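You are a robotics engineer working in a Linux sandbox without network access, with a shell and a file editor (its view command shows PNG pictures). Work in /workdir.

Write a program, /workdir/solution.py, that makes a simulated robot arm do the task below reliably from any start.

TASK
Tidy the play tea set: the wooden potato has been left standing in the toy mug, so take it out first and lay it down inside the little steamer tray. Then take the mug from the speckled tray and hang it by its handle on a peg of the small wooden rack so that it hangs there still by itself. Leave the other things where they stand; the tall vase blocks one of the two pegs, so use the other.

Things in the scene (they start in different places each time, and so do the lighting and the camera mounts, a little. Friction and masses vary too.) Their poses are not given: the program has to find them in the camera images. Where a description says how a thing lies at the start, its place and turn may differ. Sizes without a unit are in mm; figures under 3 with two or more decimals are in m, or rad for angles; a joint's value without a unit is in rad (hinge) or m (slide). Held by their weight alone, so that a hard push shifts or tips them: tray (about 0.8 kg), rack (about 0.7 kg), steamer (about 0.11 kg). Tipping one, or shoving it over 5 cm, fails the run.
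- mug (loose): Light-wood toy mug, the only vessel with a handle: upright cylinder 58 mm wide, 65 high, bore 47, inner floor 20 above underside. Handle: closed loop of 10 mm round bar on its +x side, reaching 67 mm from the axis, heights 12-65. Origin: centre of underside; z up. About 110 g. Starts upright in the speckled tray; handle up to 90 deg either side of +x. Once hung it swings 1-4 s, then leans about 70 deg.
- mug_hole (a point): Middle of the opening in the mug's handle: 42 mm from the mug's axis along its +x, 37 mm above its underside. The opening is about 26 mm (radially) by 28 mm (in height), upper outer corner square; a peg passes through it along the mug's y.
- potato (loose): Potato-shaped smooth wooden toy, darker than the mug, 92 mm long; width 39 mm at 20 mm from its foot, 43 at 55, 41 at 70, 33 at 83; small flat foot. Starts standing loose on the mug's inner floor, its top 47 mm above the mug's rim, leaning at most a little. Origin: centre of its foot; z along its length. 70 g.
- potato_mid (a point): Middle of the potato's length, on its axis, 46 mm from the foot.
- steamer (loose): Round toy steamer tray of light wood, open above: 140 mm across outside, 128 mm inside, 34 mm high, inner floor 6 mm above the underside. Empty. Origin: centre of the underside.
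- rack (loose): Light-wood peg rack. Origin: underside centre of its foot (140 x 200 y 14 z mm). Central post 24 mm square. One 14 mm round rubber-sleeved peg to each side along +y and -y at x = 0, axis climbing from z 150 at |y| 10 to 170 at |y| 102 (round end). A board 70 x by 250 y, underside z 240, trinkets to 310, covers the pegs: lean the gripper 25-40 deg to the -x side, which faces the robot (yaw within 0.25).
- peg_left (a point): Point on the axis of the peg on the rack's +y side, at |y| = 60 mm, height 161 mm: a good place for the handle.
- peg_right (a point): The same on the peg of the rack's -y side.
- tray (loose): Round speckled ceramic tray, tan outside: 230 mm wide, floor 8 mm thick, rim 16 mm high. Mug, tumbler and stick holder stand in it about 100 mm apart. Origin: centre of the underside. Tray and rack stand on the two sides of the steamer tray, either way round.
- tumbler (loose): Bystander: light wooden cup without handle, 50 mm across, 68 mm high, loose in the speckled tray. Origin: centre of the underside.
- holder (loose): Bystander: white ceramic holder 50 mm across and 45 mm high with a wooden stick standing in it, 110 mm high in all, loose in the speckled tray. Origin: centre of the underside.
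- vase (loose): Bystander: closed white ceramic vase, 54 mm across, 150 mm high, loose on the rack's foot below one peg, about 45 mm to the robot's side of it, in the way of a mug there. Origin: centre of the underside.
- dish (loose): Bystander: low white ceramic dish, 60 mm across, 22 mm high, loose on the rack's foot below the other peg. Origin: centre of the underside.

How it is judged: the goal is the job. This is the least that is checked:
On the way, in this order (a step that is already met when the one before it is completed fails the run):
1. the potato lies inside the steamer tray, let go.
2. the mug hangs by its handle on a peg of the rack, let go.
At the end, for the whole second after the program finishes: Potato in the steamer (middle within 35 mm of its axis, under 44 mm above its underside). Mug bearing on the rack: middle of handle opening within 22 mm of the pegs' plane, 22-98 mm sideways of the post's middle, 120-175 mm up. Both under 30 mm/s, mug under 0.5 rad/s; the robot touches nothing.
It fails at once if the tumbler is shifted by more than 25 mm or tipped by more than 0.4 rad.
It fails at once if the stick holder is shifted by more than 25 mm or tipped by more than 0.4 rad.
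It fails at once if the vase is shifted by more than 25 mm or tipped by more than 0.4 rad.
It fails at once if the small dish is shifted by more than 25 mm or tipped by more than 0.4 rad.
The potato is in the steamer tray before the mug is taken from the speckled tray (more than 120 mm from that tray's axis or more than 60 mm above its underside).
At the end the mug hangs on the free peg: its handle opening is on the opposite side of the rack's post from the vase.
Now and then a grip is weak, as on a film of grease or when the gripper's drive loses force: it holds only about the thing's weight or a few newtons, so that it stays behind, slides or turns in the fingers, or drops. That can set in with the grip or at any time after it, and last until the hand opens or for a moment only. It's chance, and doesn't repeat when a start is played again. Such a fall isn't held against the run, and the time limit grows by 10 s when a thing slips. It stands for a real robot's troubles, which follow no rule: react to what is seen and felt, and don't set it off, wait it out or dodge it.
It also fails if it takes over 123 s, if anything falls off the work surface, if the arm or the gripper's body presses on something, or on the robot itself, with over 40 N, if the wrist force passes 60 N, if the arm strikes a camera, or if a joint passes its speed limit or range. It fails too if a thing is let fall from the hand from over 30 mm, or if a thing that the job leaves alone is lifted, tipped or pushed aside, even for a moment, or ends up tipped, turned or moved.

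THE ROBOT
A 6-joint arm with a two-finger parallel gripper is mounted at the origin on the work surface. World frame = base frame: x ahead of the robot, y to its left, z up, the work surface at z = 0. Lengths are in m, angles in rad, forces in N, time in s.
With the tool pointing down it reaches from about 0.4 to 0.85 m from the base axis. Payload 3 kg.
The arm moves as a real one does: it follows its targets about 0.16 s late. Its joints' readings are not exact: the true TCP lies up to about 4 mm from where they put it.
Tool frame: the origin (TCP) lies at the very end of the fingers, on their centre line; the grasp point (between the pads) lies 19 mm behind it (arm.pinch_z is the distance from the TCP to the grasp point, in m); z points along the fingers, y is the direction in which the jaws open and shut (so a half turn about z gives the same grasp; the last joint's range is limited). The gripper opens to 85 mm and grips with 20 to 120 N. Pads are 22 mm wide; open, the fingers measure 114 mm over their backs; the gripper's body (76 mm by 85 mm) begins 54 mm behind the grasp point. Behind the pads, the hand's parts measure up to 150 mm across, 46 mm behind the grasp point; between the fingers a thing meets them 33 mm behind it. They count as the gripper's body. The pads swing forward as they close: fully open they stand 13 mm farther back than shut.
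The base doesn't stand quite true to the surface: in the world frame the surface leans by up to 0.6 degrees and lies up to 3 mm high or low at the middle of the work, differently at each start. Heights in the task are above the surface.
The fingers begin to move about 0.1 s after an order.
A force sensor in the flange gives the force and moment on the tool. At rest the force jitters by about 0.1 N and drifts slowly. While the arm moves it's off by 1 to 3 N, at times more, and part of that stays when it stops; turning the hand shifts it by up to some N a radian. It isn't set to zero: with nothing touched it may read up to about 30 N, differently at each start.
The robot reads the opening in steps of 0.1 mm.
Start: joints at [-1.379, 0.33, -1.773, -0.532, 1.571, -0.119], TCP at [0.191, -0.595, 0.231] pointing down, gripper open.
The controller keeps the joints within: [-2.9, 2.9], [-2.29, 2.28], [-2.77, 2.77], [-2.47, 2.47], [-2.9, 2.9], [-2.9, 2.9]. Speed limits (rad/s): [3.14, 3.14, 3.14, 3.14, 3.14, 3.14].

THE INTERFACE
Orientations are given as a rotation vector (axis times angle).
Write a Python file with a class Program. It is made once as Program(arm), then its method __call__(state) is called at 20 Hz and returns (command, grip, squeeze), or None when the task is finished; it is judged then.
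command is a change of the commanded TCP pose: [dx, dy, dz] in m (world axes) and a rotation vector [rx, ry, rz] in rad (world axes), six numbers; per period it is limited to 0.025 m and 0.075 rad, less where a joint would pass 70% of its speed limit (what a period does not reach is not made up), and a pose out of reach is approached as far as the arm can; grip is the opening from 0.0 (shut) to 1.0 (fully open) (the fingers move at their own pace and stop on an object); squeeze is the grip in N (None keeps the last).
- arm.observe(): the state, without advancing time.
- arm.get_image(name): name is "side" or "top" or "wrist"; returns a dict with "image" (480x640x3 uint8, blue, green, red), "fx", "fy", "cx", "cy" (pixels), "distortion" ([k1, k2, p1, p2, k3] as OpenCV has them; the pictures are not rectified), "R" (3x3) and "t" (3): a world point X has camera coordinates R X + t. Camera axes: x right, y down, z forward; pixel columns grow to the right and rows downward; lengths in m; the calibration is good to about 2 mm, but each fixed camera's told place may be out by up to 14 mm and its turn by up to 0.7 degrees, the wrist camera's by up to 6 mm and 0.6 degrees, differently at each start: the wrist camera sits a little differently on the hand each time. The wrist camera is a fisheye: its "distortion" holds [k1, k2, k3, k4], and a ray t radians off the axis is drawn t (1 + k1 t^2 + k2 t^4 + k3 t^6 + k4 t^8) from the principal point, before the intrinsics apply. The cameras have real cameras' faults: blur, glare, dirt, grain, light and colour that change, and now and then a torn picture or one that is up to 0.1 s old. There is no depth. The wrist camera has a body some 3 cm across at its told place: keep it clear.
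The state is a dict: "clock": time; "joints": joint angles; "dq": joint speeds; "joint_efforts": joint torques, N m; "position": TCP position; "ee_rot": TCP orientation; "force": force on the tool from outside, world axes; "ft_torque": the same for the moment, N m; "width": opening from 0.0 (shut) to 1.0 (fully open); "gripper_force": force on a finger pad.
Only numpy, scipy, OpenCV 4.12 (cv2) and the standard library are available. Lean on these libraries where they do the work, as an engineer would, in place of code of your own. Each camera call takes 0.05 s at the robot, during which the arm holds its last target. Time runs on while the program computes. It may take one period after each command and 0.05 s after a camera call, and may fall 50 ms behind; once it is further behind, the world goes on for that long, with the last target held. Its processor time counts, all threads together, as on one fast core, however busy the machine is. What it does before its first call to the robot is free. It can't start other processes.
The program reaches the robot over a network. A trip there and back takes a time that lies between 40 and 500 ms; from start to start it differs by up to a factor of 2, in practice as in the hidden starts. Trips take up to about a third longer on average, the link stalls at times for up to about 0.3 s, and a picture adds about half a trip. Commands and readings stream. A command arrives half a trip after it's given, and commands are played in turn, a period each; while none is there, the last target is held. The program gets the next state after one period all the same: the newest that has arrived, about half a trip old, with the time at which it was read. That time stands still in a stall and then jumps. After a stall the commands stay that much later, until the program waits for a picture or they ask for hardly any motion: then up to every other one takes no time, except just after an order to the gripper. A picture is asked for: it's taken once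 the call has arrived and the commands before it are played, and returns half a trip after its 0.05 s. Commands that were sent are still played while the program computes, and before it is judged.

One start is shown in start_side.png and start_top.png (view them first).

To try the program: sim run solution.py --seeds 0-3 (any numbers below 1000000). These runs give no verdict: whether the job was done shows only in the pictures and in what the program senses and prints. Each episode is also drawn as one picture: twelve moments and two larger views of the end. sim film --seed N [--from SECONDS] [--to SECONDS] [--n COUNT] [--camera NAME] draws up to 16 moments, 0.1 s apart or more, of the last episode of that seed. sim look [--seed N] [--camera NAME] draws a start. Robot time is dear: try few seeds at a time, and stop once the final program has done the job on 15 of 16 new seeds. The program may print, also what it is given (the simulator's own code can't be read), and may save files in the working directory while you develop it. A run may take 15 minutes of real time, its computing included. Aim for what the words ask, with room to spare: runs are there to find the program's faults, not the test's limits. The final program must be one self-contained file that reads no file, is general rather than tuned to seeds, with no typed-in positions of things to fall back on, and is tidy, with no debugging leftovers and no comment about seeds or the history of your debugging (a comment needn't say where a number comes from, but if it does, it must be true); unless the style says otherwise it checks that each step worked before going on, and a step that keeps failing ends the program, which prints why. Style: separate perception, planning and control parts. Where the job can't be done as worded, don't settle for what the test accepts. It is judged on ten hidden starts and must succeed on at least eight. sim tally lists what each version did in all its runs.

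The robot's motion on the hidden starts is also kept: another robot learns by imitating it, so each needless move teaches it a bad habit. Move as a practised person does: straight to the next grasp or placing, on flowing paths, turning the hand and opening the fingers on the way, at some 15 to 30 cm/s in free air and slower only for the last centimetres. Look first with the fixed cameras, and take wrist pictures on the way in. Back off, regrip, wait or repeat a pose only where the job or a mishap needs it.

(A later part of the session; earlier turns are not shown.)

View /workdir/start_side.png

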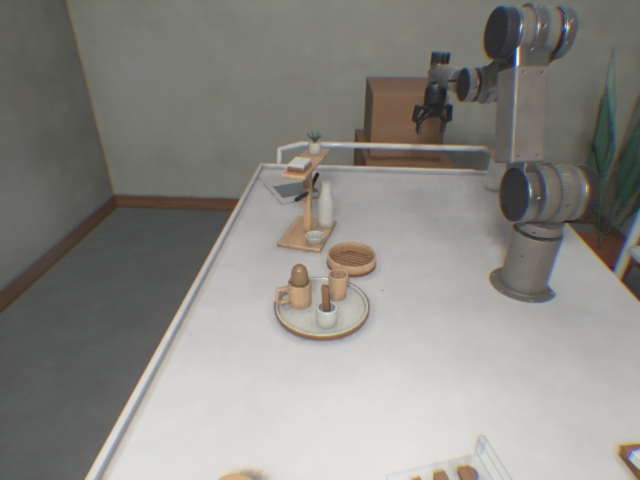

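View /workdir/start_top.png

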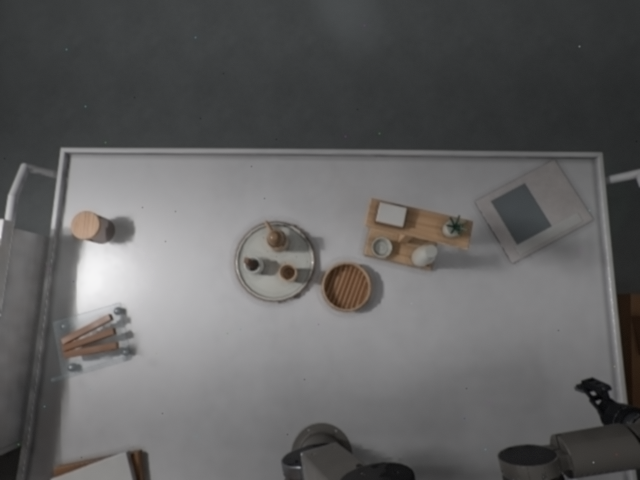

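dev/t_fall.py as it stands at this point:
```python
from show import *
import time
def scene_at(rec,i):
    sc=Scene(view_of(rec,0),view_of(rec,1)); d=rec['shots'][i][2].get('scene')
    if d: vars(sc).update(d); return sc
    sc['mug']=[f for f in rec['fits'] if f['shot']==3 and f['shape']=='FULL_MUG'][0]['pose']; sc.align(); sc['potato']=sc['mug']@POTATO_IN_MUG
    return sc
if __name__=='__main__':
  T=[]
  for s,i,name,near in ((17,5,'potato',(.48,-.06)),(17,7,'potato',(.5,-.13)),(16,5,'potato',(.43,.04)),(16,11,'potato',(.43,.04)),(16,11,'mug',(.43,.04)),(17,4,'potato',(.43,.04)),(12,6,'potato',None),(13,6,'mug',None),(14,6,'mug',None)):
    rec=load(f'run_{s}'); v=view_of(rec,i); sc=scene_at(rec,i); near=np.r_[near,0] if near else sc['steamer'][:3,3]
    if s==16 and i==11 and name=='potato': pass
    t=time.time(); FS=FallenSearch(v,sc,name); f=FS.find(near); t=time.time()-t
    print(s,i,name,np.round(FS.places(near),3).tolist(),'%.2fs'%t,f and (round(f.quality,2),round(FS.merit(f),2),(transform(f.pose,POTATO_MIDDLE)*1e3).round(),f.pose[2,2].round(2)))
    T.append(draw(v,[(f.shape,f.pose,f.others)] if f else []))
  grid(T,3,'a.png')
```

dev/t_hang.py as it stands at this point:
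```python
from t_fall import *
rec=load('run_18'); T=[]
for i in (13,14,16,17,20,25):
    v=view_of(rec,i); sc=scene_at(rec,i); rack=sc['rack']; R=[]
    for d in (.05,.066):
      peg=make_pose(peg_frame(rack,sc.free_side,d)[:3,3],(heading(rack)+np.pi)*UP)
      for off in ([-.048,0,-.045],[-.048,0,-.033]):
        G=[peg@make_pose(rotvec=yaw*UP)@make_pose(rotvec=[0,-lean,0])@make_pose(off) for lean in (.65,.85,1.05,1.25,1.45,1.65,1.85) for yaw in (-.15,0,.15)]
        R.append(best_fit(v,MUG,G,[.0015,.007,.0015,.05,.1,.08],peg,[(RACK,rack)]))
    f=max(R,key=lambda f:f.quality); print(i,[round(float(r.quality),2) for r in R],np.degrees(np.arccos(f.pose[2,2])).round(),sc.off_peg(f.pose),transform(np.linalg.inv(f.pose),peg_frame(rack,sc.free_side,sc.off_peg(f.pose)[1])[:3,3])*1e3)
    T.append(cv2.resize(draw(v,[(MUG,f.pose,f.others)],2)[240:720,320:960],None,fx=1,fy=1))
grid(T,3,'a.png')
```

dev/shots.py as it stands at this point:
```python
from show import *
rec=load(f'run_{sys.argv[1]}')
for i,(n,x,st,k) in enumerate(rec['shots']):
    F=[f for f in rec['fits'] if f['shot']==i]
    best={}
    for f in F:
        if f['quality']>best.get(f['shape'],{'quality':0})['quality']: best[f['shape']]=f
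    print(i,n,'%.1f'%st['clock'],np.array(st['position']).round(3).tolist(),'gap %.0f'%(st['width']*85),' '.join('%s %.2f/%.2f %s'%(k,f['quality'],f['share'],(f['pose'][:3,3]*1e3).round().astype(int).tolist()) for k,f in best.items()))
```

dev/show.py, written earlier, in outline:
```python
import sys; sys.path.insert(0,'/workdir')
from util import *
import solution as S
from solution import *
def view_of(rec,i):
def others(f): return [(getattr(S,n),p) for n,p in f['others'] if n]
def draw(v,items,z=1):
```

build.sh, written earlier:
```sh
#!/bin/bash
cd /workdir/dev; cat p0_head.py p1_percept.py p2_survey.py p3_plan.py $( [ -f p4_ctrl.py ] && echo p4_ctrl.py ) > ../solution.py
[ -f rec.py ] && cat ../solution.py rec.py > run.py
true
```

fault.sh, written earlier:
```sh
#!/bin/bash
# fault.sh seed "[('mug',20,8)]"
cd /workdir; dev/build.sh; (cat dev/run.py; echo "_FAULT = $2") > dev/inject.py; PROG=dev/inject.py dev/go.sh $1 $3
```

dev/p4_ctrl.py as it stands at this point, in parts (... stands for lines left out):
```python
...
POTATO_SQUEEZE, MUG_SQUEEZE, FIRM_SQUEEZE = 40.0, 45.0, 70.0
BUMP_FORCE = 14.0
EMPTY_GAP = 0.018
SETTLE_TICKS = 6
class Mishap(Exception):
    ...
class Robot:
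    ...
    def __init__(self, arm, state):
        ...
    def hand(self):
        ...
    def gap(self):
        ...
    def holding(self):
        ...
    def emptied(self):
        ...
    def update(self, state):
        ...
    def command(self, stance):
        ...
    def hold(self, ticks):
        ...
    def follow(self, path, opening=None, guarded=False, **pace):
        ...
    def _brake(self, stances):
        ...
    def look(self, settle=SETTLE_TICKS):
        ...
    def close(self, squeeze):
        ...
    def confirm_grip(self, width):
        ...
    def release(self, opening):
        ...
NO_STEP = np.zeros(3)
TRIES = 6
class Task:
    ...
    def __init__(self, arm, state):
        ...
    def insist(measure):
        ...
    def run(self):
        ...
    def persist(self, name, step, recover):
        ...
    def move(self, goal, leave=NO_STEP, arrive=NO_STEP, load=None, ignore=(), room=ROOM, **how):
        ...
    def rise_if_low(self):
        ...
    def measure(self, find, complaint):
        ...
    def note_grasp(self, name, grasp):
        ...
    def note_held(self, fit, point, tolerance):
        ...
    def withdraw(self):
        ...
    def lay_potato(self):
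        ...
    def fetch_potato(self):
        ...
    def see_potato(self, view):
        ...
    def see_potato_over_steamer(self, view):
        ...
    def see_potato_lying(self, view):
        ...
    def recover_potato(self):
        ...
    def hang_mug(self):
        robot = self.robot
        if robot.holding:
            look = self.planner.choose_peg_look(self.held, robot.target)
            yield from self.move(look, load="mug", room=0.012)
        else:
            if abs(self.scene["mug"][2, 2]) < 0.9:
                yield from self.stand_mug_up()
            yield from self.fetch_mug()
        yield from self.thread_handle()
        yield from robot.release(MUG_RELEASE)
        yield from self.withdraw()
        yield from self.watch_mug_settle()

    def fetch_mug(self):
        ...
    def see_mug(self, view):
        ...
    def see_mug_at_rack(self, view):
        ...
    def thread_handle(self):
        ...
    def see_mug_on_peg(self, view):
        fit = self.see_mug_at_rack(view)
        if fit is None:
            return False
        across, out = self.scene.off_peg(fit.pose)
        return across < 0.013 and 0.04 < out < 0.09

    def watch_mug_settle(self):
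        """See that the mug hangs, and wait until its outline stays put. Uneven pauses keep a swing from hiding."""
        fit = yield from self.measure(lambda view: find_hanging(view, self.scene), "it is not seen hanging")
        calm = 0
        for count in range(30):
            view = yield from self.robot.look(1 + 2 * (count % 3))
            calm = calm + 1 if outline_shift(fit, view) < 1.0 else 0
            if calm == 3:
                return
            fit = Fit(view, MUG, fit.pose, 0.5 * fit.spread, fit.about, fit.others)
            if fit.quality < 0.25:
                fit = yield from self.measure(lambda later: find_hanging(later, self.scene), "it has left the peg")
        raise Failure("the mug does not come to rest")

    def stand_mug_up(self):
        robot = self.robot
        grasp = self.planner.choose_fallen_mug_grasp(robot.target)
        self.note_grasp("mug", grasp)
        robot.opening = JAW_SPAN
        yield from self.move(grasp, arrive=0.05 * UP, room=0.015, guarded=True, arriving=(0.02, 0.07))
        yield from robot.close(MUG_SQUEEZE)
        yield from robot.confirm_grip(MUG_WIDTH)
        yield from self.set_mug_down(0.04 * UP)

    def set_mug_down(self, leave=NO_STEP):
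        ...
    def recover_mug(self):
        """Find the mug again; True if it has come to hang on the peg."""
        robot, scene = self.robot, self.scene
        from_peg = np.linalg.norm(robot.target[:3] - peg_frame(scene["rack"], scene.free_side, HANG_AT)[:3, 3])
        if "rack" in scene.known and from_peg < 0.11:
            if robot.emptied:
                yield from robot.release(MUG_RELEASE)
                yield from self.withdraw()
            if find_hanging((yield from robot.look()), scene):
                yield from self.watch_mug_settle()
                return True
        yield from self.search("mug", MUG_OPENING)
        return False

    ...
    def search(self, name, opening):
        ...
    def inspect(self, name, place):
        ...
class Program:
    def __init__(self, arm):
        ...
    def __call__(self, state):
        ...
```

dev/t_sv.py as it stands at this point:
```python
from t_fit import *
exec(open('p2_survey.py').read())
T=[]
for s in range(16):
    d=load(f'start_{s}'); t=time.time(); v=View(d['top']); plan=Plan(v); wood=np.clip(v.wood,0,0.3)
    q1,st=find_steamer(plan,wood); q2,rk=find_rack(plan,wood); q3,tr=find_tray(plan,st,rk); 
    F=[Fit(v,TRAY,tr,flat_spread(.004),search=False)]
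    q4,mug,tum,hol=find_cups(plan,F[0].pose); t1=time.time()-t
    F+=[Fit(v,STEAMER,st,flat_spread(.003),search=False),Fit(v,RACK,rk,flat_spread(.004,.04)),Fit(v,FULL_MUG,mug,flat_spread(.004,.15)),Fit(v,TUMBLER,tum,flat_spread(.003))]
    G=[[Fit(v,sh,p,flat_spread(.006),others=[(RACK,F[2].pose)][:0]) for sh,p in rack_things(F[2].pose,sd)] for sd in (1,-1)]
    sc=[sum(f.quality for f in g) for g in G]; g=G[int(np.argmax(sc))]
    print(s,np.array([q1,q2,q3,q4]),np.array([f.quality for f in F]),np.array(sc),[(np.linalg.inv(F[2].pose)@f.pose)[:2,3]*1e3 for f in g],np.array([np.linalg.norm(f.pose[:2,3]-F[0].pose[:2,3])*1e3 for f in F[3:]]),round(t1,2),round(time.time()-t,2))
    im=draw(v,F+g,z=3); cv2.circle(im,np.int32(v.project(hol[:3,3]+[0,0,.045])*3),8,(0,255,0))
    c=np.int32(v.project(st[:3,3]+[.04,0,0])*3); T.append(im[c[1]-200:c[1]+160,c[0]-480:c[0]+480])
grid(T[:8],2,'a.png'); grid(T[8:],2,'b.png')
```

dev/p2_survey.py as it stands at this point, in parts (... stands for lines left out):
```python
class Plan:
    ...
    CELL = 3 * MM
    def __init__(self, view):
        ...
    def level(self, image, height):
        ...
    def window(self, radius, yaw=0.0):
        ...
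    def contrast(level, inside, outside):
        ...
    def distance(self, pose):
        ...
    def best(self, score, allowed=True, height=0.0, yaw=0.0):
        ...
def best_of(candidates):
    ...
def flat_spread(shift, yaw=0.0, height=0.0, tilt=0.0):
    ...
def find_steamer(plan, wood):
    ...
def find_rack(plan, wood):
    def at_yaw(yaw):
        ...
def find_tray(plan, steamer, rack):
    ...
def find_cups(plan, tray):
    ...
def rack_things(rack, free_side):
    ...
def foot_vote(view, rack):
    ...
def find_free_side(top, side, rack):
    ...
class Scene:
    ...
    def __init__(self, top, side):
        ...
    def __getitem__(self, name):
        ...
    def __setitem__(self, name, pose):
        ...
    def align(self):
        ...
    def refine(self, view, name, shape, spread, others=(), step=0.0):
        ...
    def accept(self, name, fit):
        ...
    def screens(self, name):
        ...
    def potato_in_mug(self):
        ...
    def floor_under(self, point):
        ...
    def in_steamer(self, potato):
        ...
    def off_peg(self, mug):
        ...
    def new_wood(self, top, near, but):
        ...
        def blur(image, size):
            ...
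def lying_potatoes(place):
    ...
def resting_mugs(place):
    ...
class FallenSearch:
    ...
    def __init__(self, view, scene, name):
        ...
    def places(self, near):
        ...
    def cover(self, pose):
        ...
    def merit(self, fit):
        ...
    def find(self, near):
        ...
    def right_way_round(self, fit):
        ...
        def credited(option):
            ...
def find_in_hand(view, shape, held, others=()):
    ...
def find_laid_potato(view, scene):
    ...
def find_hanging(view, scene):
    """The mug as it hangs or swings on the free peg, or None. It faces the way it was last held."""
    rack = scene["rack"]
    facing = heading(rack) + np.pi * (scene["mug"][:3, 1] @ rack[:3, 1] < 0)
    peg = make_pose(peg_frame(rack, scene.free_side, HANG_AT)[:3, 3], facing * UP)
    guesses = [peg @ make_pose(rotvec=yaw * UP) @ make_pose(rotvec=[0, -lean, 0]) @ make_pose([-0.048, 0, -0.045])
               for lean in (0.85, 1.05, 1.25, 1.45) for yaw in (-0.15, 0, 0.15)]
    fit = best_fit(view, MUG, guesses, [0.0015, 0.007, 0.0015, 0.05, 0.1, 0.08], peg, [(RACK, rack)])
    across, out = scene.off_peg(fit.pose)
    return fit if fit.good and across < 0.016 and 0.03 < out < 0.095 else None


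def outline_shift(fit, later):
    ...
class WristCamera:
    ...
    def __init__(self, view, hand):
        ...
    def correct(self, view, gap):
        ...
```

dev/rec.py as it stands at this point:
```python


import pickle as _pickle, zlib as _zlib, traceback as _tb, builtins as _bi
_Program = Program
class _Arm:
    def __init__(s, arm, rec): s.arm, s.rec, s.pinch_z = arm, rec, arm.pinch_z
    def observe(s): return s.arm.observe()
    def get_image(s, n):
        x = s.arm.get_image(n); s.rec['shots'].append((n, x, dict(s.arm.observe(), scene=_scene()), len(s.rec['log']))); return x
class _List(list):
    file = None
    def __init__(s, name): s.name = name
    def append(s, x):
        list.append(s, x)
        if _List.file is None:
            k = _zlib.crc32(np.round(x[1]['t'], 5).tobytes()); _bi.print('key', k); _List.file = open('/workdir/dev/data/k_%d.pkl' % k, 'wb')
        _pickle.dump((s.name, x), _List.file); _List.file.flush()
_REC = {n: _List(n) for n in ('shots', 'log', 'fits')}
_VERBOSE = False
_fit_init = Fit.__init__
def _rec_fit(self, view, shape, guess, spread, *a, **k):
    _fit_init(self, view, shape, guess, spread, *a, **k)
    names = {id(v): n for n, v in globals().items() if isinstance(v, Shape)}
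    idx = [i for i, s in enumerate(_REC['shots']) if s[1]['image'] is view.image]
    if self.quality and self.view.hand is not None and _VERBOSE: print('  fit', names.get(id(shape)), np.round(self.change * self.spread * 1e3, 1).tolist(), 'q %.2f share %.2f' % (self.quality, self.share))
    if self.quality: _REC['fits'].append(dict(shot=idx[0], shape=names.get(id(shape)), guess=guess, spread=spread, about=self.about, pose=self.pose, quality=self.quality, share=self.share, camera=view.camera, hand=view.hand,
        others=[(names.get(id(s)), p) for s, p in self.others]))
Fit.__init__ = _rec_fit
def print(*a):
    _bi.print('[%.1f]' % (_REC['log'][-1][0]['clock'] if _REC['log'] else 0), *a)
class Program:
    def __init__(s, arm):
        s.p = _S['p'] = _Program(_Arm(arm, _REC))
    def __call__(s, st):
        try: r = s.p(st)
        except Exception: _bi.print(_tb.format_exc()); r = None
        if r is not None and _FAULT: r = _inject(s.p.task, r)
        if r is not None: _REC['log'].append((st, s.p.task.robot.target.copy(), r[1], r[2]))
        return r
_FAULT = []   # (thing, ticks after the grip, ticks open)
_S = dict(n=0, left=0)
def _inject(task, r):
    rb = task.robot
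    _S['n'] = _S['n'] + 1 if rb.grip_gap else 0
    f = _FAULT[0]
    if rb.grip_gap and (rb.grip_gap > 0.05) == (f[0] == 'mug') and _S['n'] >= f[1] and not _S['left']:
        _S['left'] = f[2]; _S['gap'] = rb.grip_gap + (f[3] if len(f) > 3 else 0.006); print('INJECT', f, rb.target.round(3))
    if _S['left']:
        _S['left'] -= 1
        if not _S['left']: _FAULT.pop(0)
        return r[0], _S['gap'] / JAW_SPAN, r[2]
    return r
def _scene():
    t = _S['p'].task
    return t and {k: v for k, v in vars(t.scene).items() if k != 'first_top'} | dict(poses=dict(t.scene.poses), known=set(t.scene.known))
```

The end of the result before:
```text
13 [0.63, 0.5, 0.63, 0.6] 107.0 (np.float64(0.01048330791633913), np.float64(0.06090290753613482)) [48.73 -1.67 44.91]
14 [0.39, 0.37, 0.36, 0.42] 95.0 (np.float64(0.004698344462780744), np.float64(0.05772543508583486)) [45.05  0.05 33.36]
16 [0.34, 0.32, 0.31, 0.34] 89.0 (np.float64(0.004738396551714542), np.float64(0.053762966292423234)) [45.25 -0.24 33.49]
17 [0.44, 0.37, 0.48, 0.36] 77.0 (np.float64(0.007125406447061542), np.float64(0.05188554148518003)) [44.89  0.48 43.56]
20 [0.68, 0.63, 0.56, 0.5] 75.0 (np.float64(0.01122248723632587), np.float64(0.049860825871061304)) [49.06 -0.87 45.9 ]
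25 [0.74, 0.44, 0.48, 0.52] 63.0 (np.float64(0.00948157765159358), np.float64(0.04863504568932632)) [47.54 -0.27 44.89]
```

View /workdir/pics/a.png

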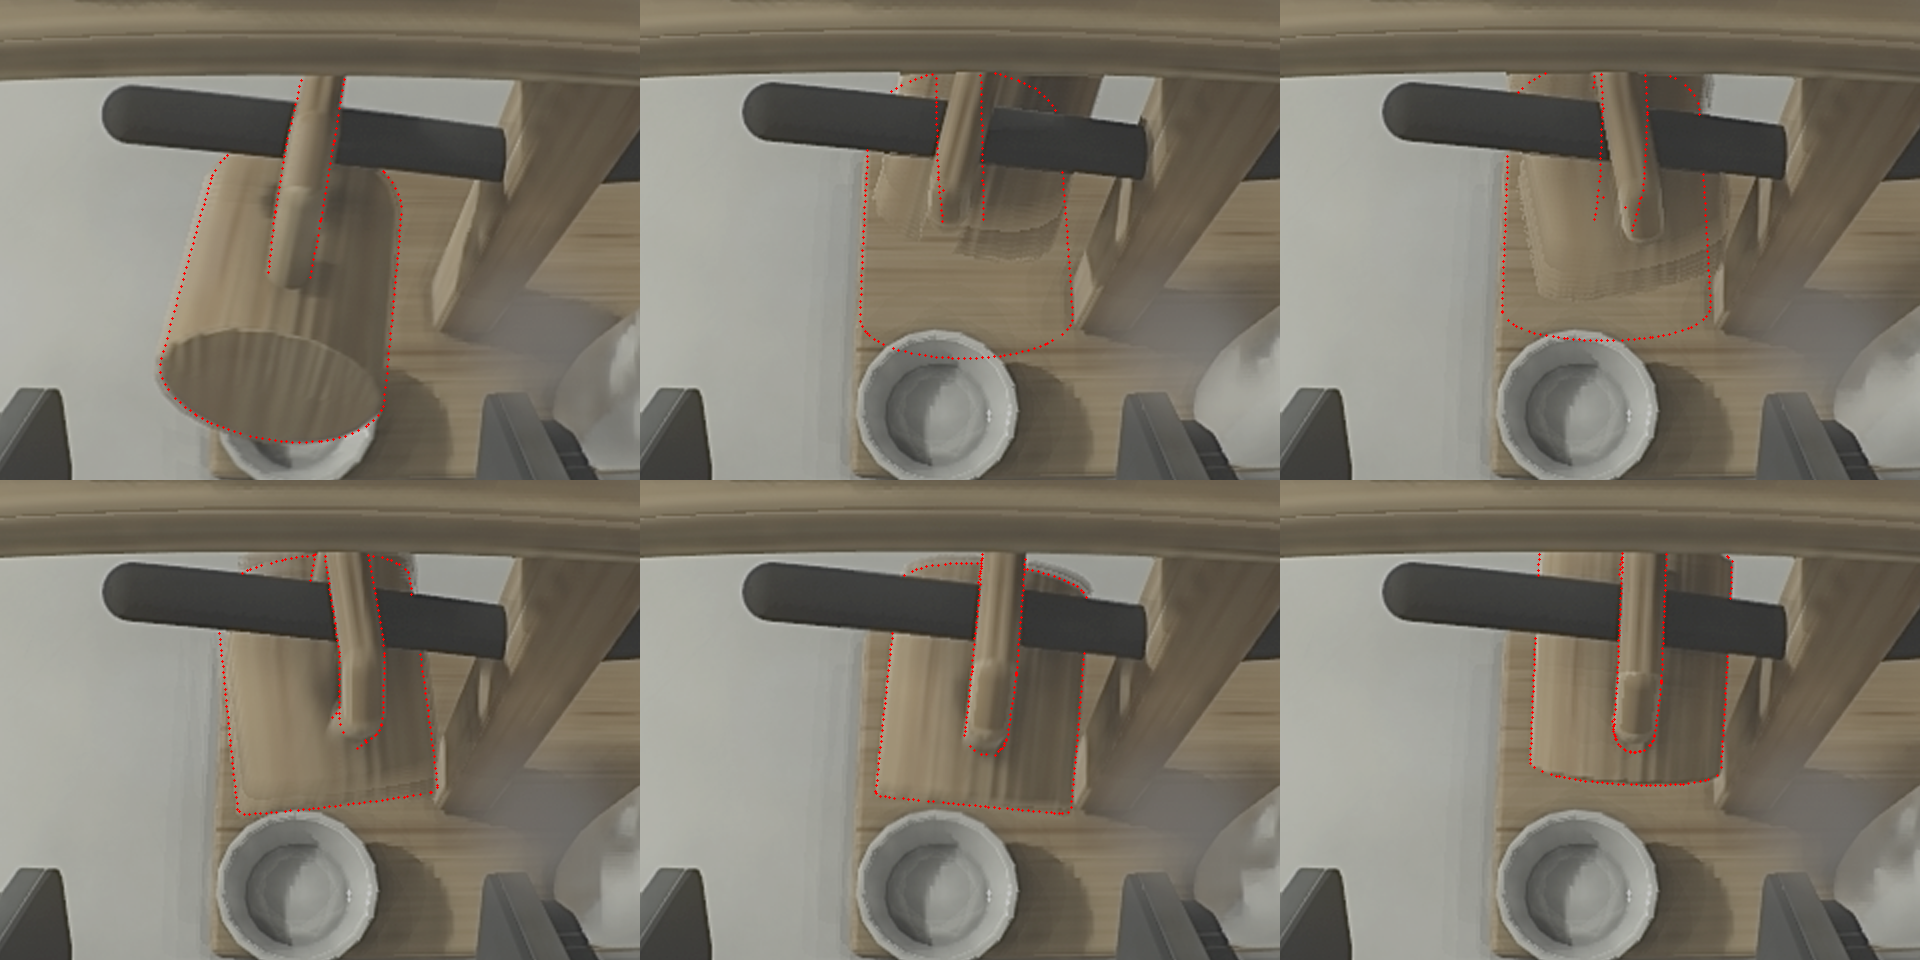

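```bash
cd /workdir/dev && export OMP_NUM_THREADS=1 OPENBLAS_NUM_THREADS=1 && python3 - <<'P'
def sub(path, old, new):
    s=open(path).read(); assert s.count(old)==1,(path,old,s.count(old)); open(path,'w').write(s.replace(old,new))
c='p4_ctrl.py'
s=open(c).read()
a=s.index('    def watch_mug_settle'); b=s.index('    def stand_mug_up')
s=s[:a]+'''    def watch_mug_settle(self):
        """True once the mug is seen hanging and its outline stays put; False if it is not on the peg.

        The pauses between pictures are uneven, so that a swing cannot keep step with them.
        """
        fit, calm, unseen = None, 0, 0
        for count in range(30):
            view = yield from self.robot.look(5 - 2 * (count % 3))
            calm = calm + 1 if fit and outline_shift(fit, view) < 1.0 else 0
            if calm == 3:
                return True
            fit = find_hanging(view, self.scene)
            unseen = 0 if fit else unseen + 1
            if unseen == 6:
                return False
        raise Failure("the mug does not come to rest")

'''+s[b:]
open(c,'w').write(s)
sub(c,'''        yield from robot.release(MUG_RELEASE)
        yield from self.withdraw()
        yield from self.watch_mug_settle()
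''','''        if not (yield from self.leave_mug_on_peg()):
            raise Mishap("it is not seen hanging")
''')
sub(c,'''    def watch_mug_settle(self):
        """True once the mug is seen hanging and its outline stays put; False if it is not on the peg.
''','''    def leave_mug_on_peg(self):
        """Let go and draw back. True once the mug is seen hanging and its outline stays put; False if it is not there.
''')
sub(c,'''        fit, calm, unseen = None, 0, 0
''','''        yield from self.robot.release(MUG_RELEASE)
        yield from self.withdraw()
        fit, calm, unseen = None, 0, 0
''')
s=open(c).read()
a=s.index('        from_peg = np'); b=s.index('        yield from self.search("mug"')
s=s[:a]+'''        hole = transform(robot.last_held_at @ self.held, MUG_HOLE) if robot.emptied else np.zeros(3)
        at_peg = np.linalg.norm(hole - peg_frame(scene["rack"], scene.free_side, HANG_AT)[:3, 3]) < 0.045
        if at_peg and (yield from self.leave_mug_on_peg()):
            return True
'''+s[b:]
open(c,'w').write(s)
sub('p2_survey.py','''    guesses = [peg @ make_pose(rotvec=yaw * UP) @ make_pose(rotvec=[0, -lean, 0]) @ make_pose([-0.048, 0, -0.045])
               for lean in (0.85, 1.05, 1.25, 1.45) for yaw in (-0.15, 0, 0.15)]
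    fit = best_fit(view, MUG, guesses, [0.0015, 0.007, 0.0015, 0.05, 0.1, 0.08], peg, [(RACK, rack)])
''','''    hangs = [make_pose(rotvec=yaw * UP) @ make_pose(rotvec=[0, -lean, 0]) @ make_pose([-0.048, 0, -0.045])
             for lean, yaw in ((0.85, 0), (1.1, -0.15), (1.1, 0), (1.1, 0.15), (1.35, 0))]
    guesses = [peg @ hang for peg in pegs for hang in hangs]
    fit = best_fit(view, MUG, guesses, [0.0015, 0.005, 0.0015, 0.05, 0.1, 0.08], pegs[0], [(RACK, rack)])
''')
sub('p2_survey.py','''    peg = make_pose(peg_frame(rack, scene.free_side, HANG_AT)[:3, 3], facing * UP)
''','''    pegs = [make_pose(peg_frame(rack, scene.free_side, HANG_AT + walk)[:3, 3], facing * UP) for walk in (0, -0.01, -0.02)]
''')
sub('p2_survey.py','0.03 < out < 0.095','0.025 < out < 0.095')
P
./build.sh; cat > t_hang.py <<'P'
from t_fall import *
for s in (18,13,14,15,12,11,10,9,8,6,5):
    rec=load(f'run_{s}'); rk=[f for f in rec['fits'] if f['shape']=='RACK'][-1]; out=[]; sc=scene_at(rec,len(rec['shots'])-1); sc['rack']=rk['pose']
    sc['mug']=[f for f in rec['fits'] if f['shape']=='MUG' and f['shot']==rk['shot']][0]['pose']; fit=None; t=time.time()
    for i in range(rk['shot']+1,len(rec['shots'])):
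        v=view_of(rec,i); sh=outline_shift(fit,v) if fit else -1; fit=find_hanging(v,sc); out.append('%.1f:%s'%(sh,'%.2f'%fit.quality if fit else '-'))
    print(s,' '.join(out),fit and np.round(sc.off_peg(fit.pose),3),round((time.time()-t)/len(out),2))
P
python3 t_hang.py
```

```text
18 -1.0:- -1.0:- -1.0:0.48 2.4:- -1.0:0.45 2.2:0.56 2.0:0.48 0.9:0.67 2.4:0.47 0.7:0.63 1.3:0.73 0.8:0.70 0.9:0.63 0.1:0.75 [0.01 0.05] 0.3
13 -1.0:0.69 3.4:0.73 1.7:0.76 0.7:0.82 0.2:0.84 0.7:0.81 [0.01 0.06] 0.36
14 -1.0:0.65 3.1:0.70 0.8:0.68 0.1:0.70 0.1:0.73 [0.01 0.06] 0.31
15 -1.0:0.78 2.9:0.70 2.1:0.75 1.2:0.86 1.8:0.85 0.1:0.86 1.0:0.87 0.6:0.85 [0.01 0.06] 0.36
12 -1.0:0.77 2.9:0.80 1.2:0.90 1.8:0.87 0.1:0.88 0.4:0.89 [0.01 0.06] 0.33
11 -1.0:0.69 3.1:0.74 2.6:0.79 1.1:0.77 1.4:0.81 1.2:0.81 0.4:0.79 0.2:0.80 [0.01 0.06] 0.34
10 -1.0:0.53 1.7:0.58 3.7:0.65 2.1:0.65 1.0:0.73 1.2:0.72 0.6:0.72 0.3:0.72 [0.01 0.06] 0.32
9 -1.0:0.55 3.1:0.59 1.9:0.70 1.6:0.71 2.4:0.74 0.9:0.72 0.8:0.72 [0.01 0.06] 0.34
8 -1.0:0.56 3.4:0.60 4.2:0.53 2.1:0.62 2.5:0.67 3.2:0.66 1.2:0.69 0.1:0.70 0.6:0.70 [0.01 0.06] 0.33
6 -1.0:0.69 3.0:0.64 2.5:0.65 1.9:0.69 1.7:0.66 1.0:0.67 0.3:0.65 0.6:0.78 [0.01 0.06] 0.36
5 -1.0:0.71 2.9:0.75 1.2:0.82 1.1:0.81 1.9:0.79 0.1:0.81 0.4:0.79 [0.01 0.06] 0.36
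```

```bash
cd /workdir/dev && export OMP_NUM_THREADS=1 OPENBLAS_NUM_THREADS=1 && ./fault.sh 19 "[('potato',14,30,0.0012),('mug',14,16,0.0008)]"; python3 shots.py 19; python3 - <<'P'
from show import *
L=load('run_19')['log']
print(' '.join('%.1f:%.1f/%.1f'%(st['clock'],st['width']*85,st['gripper_force']) for st,t,g,q in L if 0<g*85<60 and abs(g*85-57)>.01))
P
```

```text
seed 19: ran (35.03 s, 2.67 s of it while the program computed)
  peaks (forces smoothed over 0.04 s; joint_speed as a share of its limit): {'wrist_N': 9.79, 'joint_speed': 0.54}
  printed:
    [8.6] INJECT ('potato', 14, 30, 0.0012) [ 0.581  0.161  0.164  0.787 -0.478 -2.048]
    [18.2] INJECT ('mug', 14, 16, 0.0008) [ 0.526  0.105  0.131  0.043 -0.019 -0.109]
    [20.7] Trouble with the mug: it has slid in the fingers.
    [32.4] Done: the potato lies in the steamer and the mug hangs on the free peg.
seed 19 drawn, picture: /workdir/pics/film_40_19.png
1 run
0 top 0.4 [0.191, -0.595, 0.231] gap 85 FULL_MUG 0.61/0.70 [580, 172, 8] STEAMER 0.60/1.00 [563, -96, 0] RACK 0.80/0.42 [494, -294, 0] TUMBLER 0.42/1.00 [584, 74, 8]
1 side 0.9 [0.191, -0.595, 0.231] gap 85 RACK 0.74/0.78 [499, -298, 3] VASE 0.51/1.00 [467, -233, 17]
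2 wrist 1.9 [0.191, -0.595, 0.231] gap 85 None 0.89/1.00 [194, -592, 230]
3 wrist 6.2 [0.548, 0.118, 0.14] gap 68 FULL_MUG 0.75/0.62 [577, 160, 5] POTATO 0.87/0.53 [577, 160, 25]
4 wrist 11.1 [0.554, -0.103, 0.082] gap 40 POTATO 0.72/0.85 [598, -142, 88] STEAMER 0.73/0.37 [555, -110, -4]
5 wrist 13.4 [0.551, -0.104, 0.014] gap 57 POTATO 0.52/1.00 [581, -155, 24]
6 wrist 16.0 [0.573, 0.159, 0.119] gap 76 MUG 0.80/0.80 [575, 159, 6] HOLDER 0.41/0.85 [666, 113, 6] TUMBLER 0.87/1.00 [576, 58, 5]
7 wrist 21.3 [0.382, -0.416, 0.143] gap 56 MUG 0.81/0.71 [404, -417, 108] RACK 0.88/0.43 [481, -315, -4]
8 wrist 22.6 [0.367, -0.424, 0.153] gap 56 MUG 0.83/0.71 [389, -428, 119] RACK 0.89/0.42 [481, -316, -3]
9 wrist 25.0 [0.429, -0.372, 0.137] gap 56 MUG 0.74/0.63 [451, -377, 104] RACK 0.85/0.42 [481, -316, -4]
10 wrist 26.8 [0.395, -0.364, 0.179] gap 74 MUG 0.72/0.74 [468, -382, 92]
11 wrist 27.7 [0.394, -0.365, 0.179] gap 74 MUG 0.66/0.71 [476, -379, 93]
12 wrist 28.4 [0.394, -0.365, 0.179] gap 74 MUG 0.69/0.65 [488, -387, 96]
13 wrist 29.4 [0.394, -0.365, 0.179] gap 74 MUG 0.70/0.68 [485, -384, 94]
14 wrist 30.2 [0.394, -0.365, 0.179] gap 74 MUG 0.76/0.65 [486, -381, 94]
15 wrist 31.0 [0.394, -0.365, 0.179] gap 74 MUG 0.75/0.66 [486, -382, 94]
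16 wrist 32.0 [0.394, -0.365, 0.179] gap 74 MUG 0.75/0.66 [487, -382, 94]
17 wrist 32.8 [0.394, -0.365, 0.179] gap 74 MUG 0.76/0.66 [486, -382, 94]
18 wrist 33.6 [0.394, -0.365, 0.179] gap 74 
8.6:40.4/40.2 8.7:40.4/40.2 8.7:40.4/40.2 8.7:40.4/40.2 8.8:40.4/40.2 8.8:40.4/40.2 8.9:40.4/40.2 9.0:40.4/40.2 9.0:40.4/40.2 9.1:40.4/40.2 9.1:41.7/10.3 9.2:41.7/9.8 9.2:41.7/9.8 9.3:41.7/9.8 9.3:41.7/9.8 9.4:41.7/9.8 9.4:41.7/9.8 9.4:41.7/9.8 9.5:41.7/9.8 9.6:41.7/9.8 9.6:41.7/9.8 9.7:41.7/9.8 9.7:41.7/9.8 9.7:41.7/9.8 9.8:41.7/9.8 9.9:41.7/9.8 9.9:41.7/9.8 10.0:41.7/9.8 10.0:41.7/9.8 10.1:41.7/9.8 18.2:57.4/48.2 18.3:57.4/48.2 18.4:57.4/48.2 18.4:57.4/48.2 18.4:57.4/48.2 18.5:57.4/48.2 18.5:57.4/48.2 18.6:57.4/48.2 18.6:57.4/48.2 18.7:57.8/29.0 18.7:58.3/15.6 18.8:58.3/15.0 18.8:58.3/15.0 18.9:58.3/15.0 18.9:58.3/15.0 19.0:58.3/15.0
```

```bash
cd /workdir/dev && export OMP_NUM_THREADS=1 OPENBLAS_NUM_THREADS=1 && python3 - <<'P'
from show import *
rec=load('run_19'); L=rec['log']
print(' '.join('%.1f:%.1f/%.0f'%(st['clock'],st['width']*85,st['gripper_force']) for st,t,g,q in L if 18.9<st['clock']<21.5))
for f in rec['fits']:
    if f['shape']=='MUG' and f['shot'] in (7,8,9):
        for p in (f['guess'],f['pose']):
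            h=np.linalg.inv(f['hand'])@p; print(f['shot'],round(f['quality'],2),transform(h,MUG_HOLE)*1e3,(Rotation.from_matrix(h[:3,:3])*POINTING_DOWN.inv()).as_rotvec())
P
python3 show.py 19 6 7 8 9
```

View /workdir/pics/a.png

```text
18.9:58.3/15 19.0:58.3/15 19.0:58.3/15 19.0:58.3/15 19.1:58.3/15 19.2:58.3/15 19.2:58.3/15 19.3:58.3/15 19.3:58.3/15 19.4:58.3/15 19.4:58.3/15 19.5:58.3/15 19.5:56.8/75 19.6:56.7/74 19.6:56.7/74 19.7:56.7/74 19.7:56.7/74 19.7:56.7/74 19.8:58.3/14 19.9:57.2/46 19.9:56.6/79 19.9:56.3/74 20.0:56.3/74 20.1:56.3/74 20.1:56.3/74 20.2:56.3/74 20.2:56.3/74 20.3:56.3/74 20.3:56.3/74 20.4:56.3/74 20.4:56.3/74 20.5:56.3/74 20.5:56.3/74 20.6:56.3/74 20.6:56.3/74 20.7:56.3/74 20.7:56.3/74 21.4:56.3/74 21.5:56.3/74
7 0.81 [44.98  0.   -3.18] [ 0.  0. -0.]
7 0.81 [41.09 -2.03  8.72] [ 0.01 -0.13 -0.04]
8 0.83 [41.09 -2.03  8.72] [ 0.01 -0.13 -0.04]
8 0.83 [41.03 -2.04  8.83] [ 0.   -0.13 -0.04]
9 0.74 [41.03 -2.04  8.83] [ 0.   -0.13 -0.04]
9 0.74 [41.1  -2.03  8.7 ] [ 0.   -0.12 -0.04]
```

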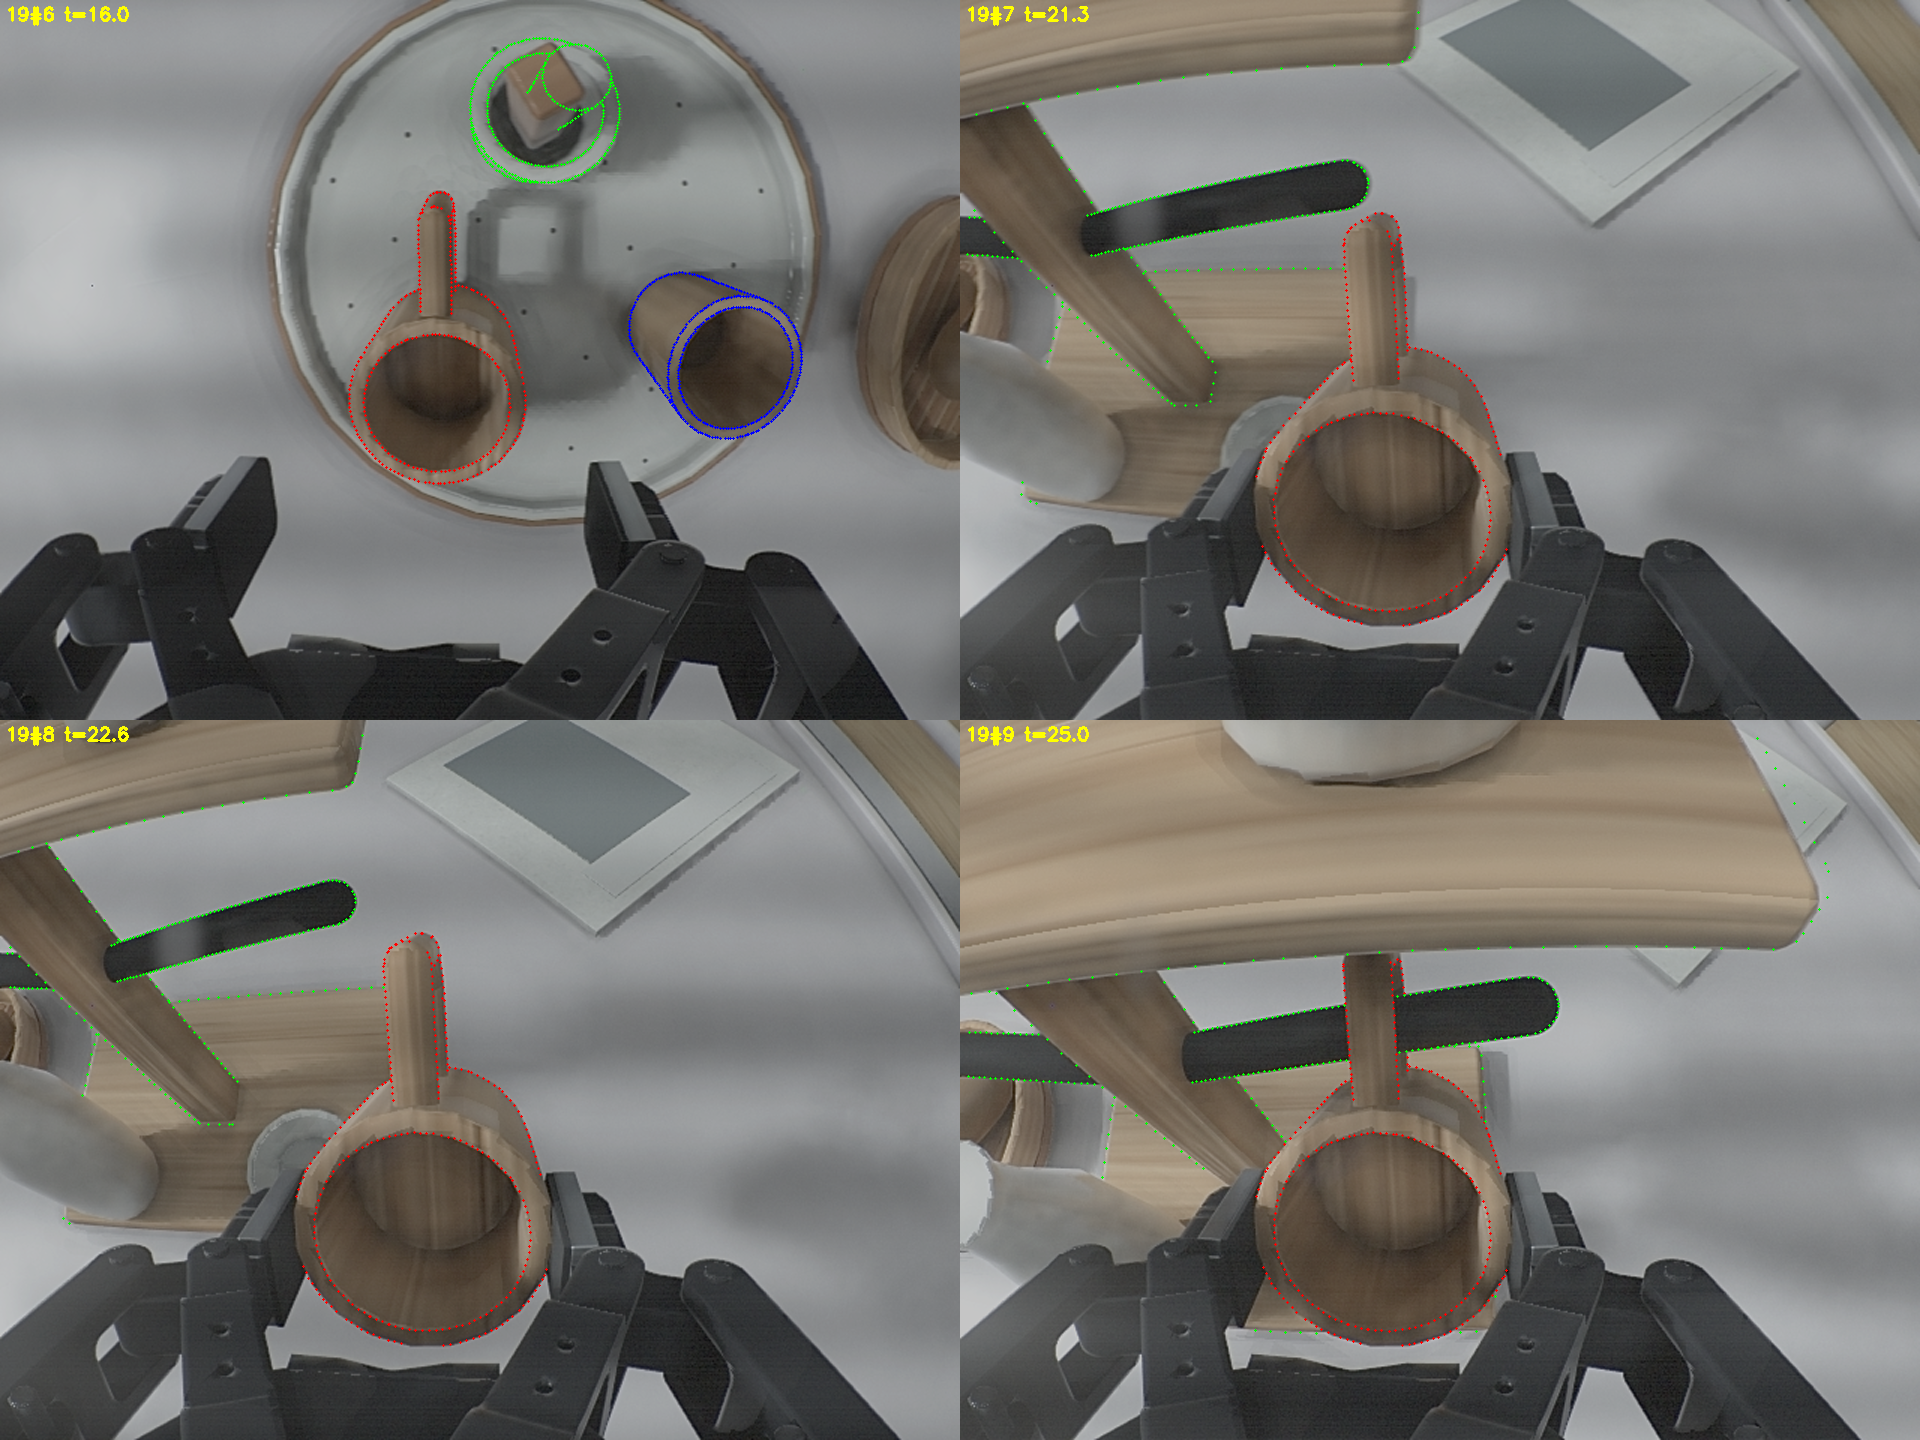

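```bash
cd /workdir/dev && export OMP_NUM_THREADS=1 OPENBLAS_NUM_THREADS=1 && python3 - <<'P'
s=open('rec.py').read()
s=s.replace("    if _S['left']:\n        _S['left'] -= 1\n","    if _S['left']:\n        _S['left'] = _S['left'] - 1 if rb.grip_gap else 0\n")
open('rec.py','w').write(s)
P
./fault.sh 20 "[('potato',14,300,0.00153),('mug',14,300,0.00128)]"; python3 shots.py 20; python3 - <<'P'
from show import *
L=load('run_20')['log']
print(' '.join('%.1f:%.1f/%.1f'%(st['clock'],st['width']*85,st['gripper_force']) for st,t,g,q in L[::4] if 0<g*85<60 and abs(g*85-57)>.01))
P
```

```text
seed 20: ran (31.5 s, 2.46 s of it while the program computed)
  peaks (forces smoothed over 0.04 s; joint_speed as a share of its limit): {'wrist_N': 10.38, 'joint_speed': 0.44}
  printed:
    [9.0] INJECT ('potato', 14, 300, 0.00153) [ 0.491  0.301  0.163 -0.479 -0.782 -0.473]
    [18.4] INJECT ('mug', 14, 300, 0.00128) [ 0.479  0.249  0.133  0.    -0.078  0.913]
    [29.5] Done: the potato lies in the steamer and the mug hangs on the free peg.
seed 20 drawn, picture: /workdir/pics/film_41_20.png
1 run
0 top 0.4 [0.191, -0.595, 0.231] gap 85 FULL_MUG 0.66/0.67 [476, 302, 8] STEAMER 0.57/1.00 [439, 65, 0] RACK 0.69/0.41 [564, -202, 0] TUMBLER 0.39/1.00 [522, 225, 8]
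1 side 0.9 [0.191, -0.595, 0.231] gap 85 RACK 0.85/0.72 [579, -198, 1] VASE 0.51/1.00 [543, -261, 15]
2 wrist 1.9 [0.191, -0.595, 0.231] gap 85 None 0.89/1.00 [191, -595, 232]
3 wrist 6.6 [0.423, 0.333, 0.139] gap 68 FULL_MUG 0.76/0.57 [484, 315, 3] POTATO 0.75/0.58 [483, 315, 23]
4 wrist 11.5 [0.451, 0.083, 0.08] gap 42 POTATO 0.77/0.87 [410, 40, 88] STEAMER 0.56/0.84 [443, 74, -3]
5 wrist 13.6 [0.449, 0.08, 0.019] gap 57 POTATO 0.41/0.81 [414, 40, 25]
6 wrist 16.1 [0.483, 0.312, 0.118] gap 76 MUG 0.85/0.79 [483, 314, 3] HOLDER 0.17/0.87 [592, 309, 3] TUMBLER 0.93/0.39 [529, 225, 4]
7 wrist 20.6 [0.48, -0.061, 0.148] gap 59 MUG 0.69/0.74 [499, -59, 120] RACK 0.85/0.48 [566, -194, -2]
8 wrist 22.9 [0.53, -0.128, 0.13] gap 59 MUG 0.65/0.60 [551, -129, 104] RACK 0.91/0.34 [565, -194, 0]
9 wrist 24.8 [0.499, -0.129, 0.175] gap 74 MUG 0.62/0.62 [579, -125, 94]
10 wrist 25.6 [0.499, -0.129, 0.175] gap 74 MUG 0.65/0.60 [580, -130, 94]
11 wrist 26.4 [0.499, -0.129, 0.175] gap 74 MUG 0.73/0.60 [585, -125, 96]
12 wrist 27.4 [0.499, -0.129, 0.175] gap 74 MUG 0.74/0.61 [585, -126, 95]
13 wrist 28.3 [0.499, -0.129, 0.175] gap 74 MUG 0.72/0.62 [584, -127, 95]
14 wrist 29.1 [0.499, -0.129, 0.175] gap 74 MUG 0.73/0.61 [584, -127, 95]
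15 wrist 30.0 [0.499, -0.129, 0.175] gap 74 
9.1:41.1/22.9 9.3:41.1/22.9 9.5:41.1/22.9 9.7:42.1/5.7 9.9:42.1/5.7 10.1:42.1/5.7 10.3:42.1/5.7 10.5:42.1/5.7 10.7:42.1/5.7 10.9:42.1/5.7 11.7:42.1/5.7 12.0:42.1/5.7 12.1:42.1/5.7 12.3:42.1/5.7 12.5:42.1/5.7 18.5:57.5/48.1 18.7:57.5/48.1 18.9:57.5/48.1 19.1:58.9/4.6 19.3:58.9/4.6 19.5:58.9/4.6 19.7:58.9/4.6 19.9:58.9/4.6 20.7:58.9/4.6 20.9:58.9/4.6 21.1:58.9/4.6 21.3:58.9/4.6 21.5:58.9/4.6 21.7:58.9/4.6 21.9:58.9/4.6 22.1:58.9/4.6 22.3:58.9/4.6 23.1:58.9/4.6
```

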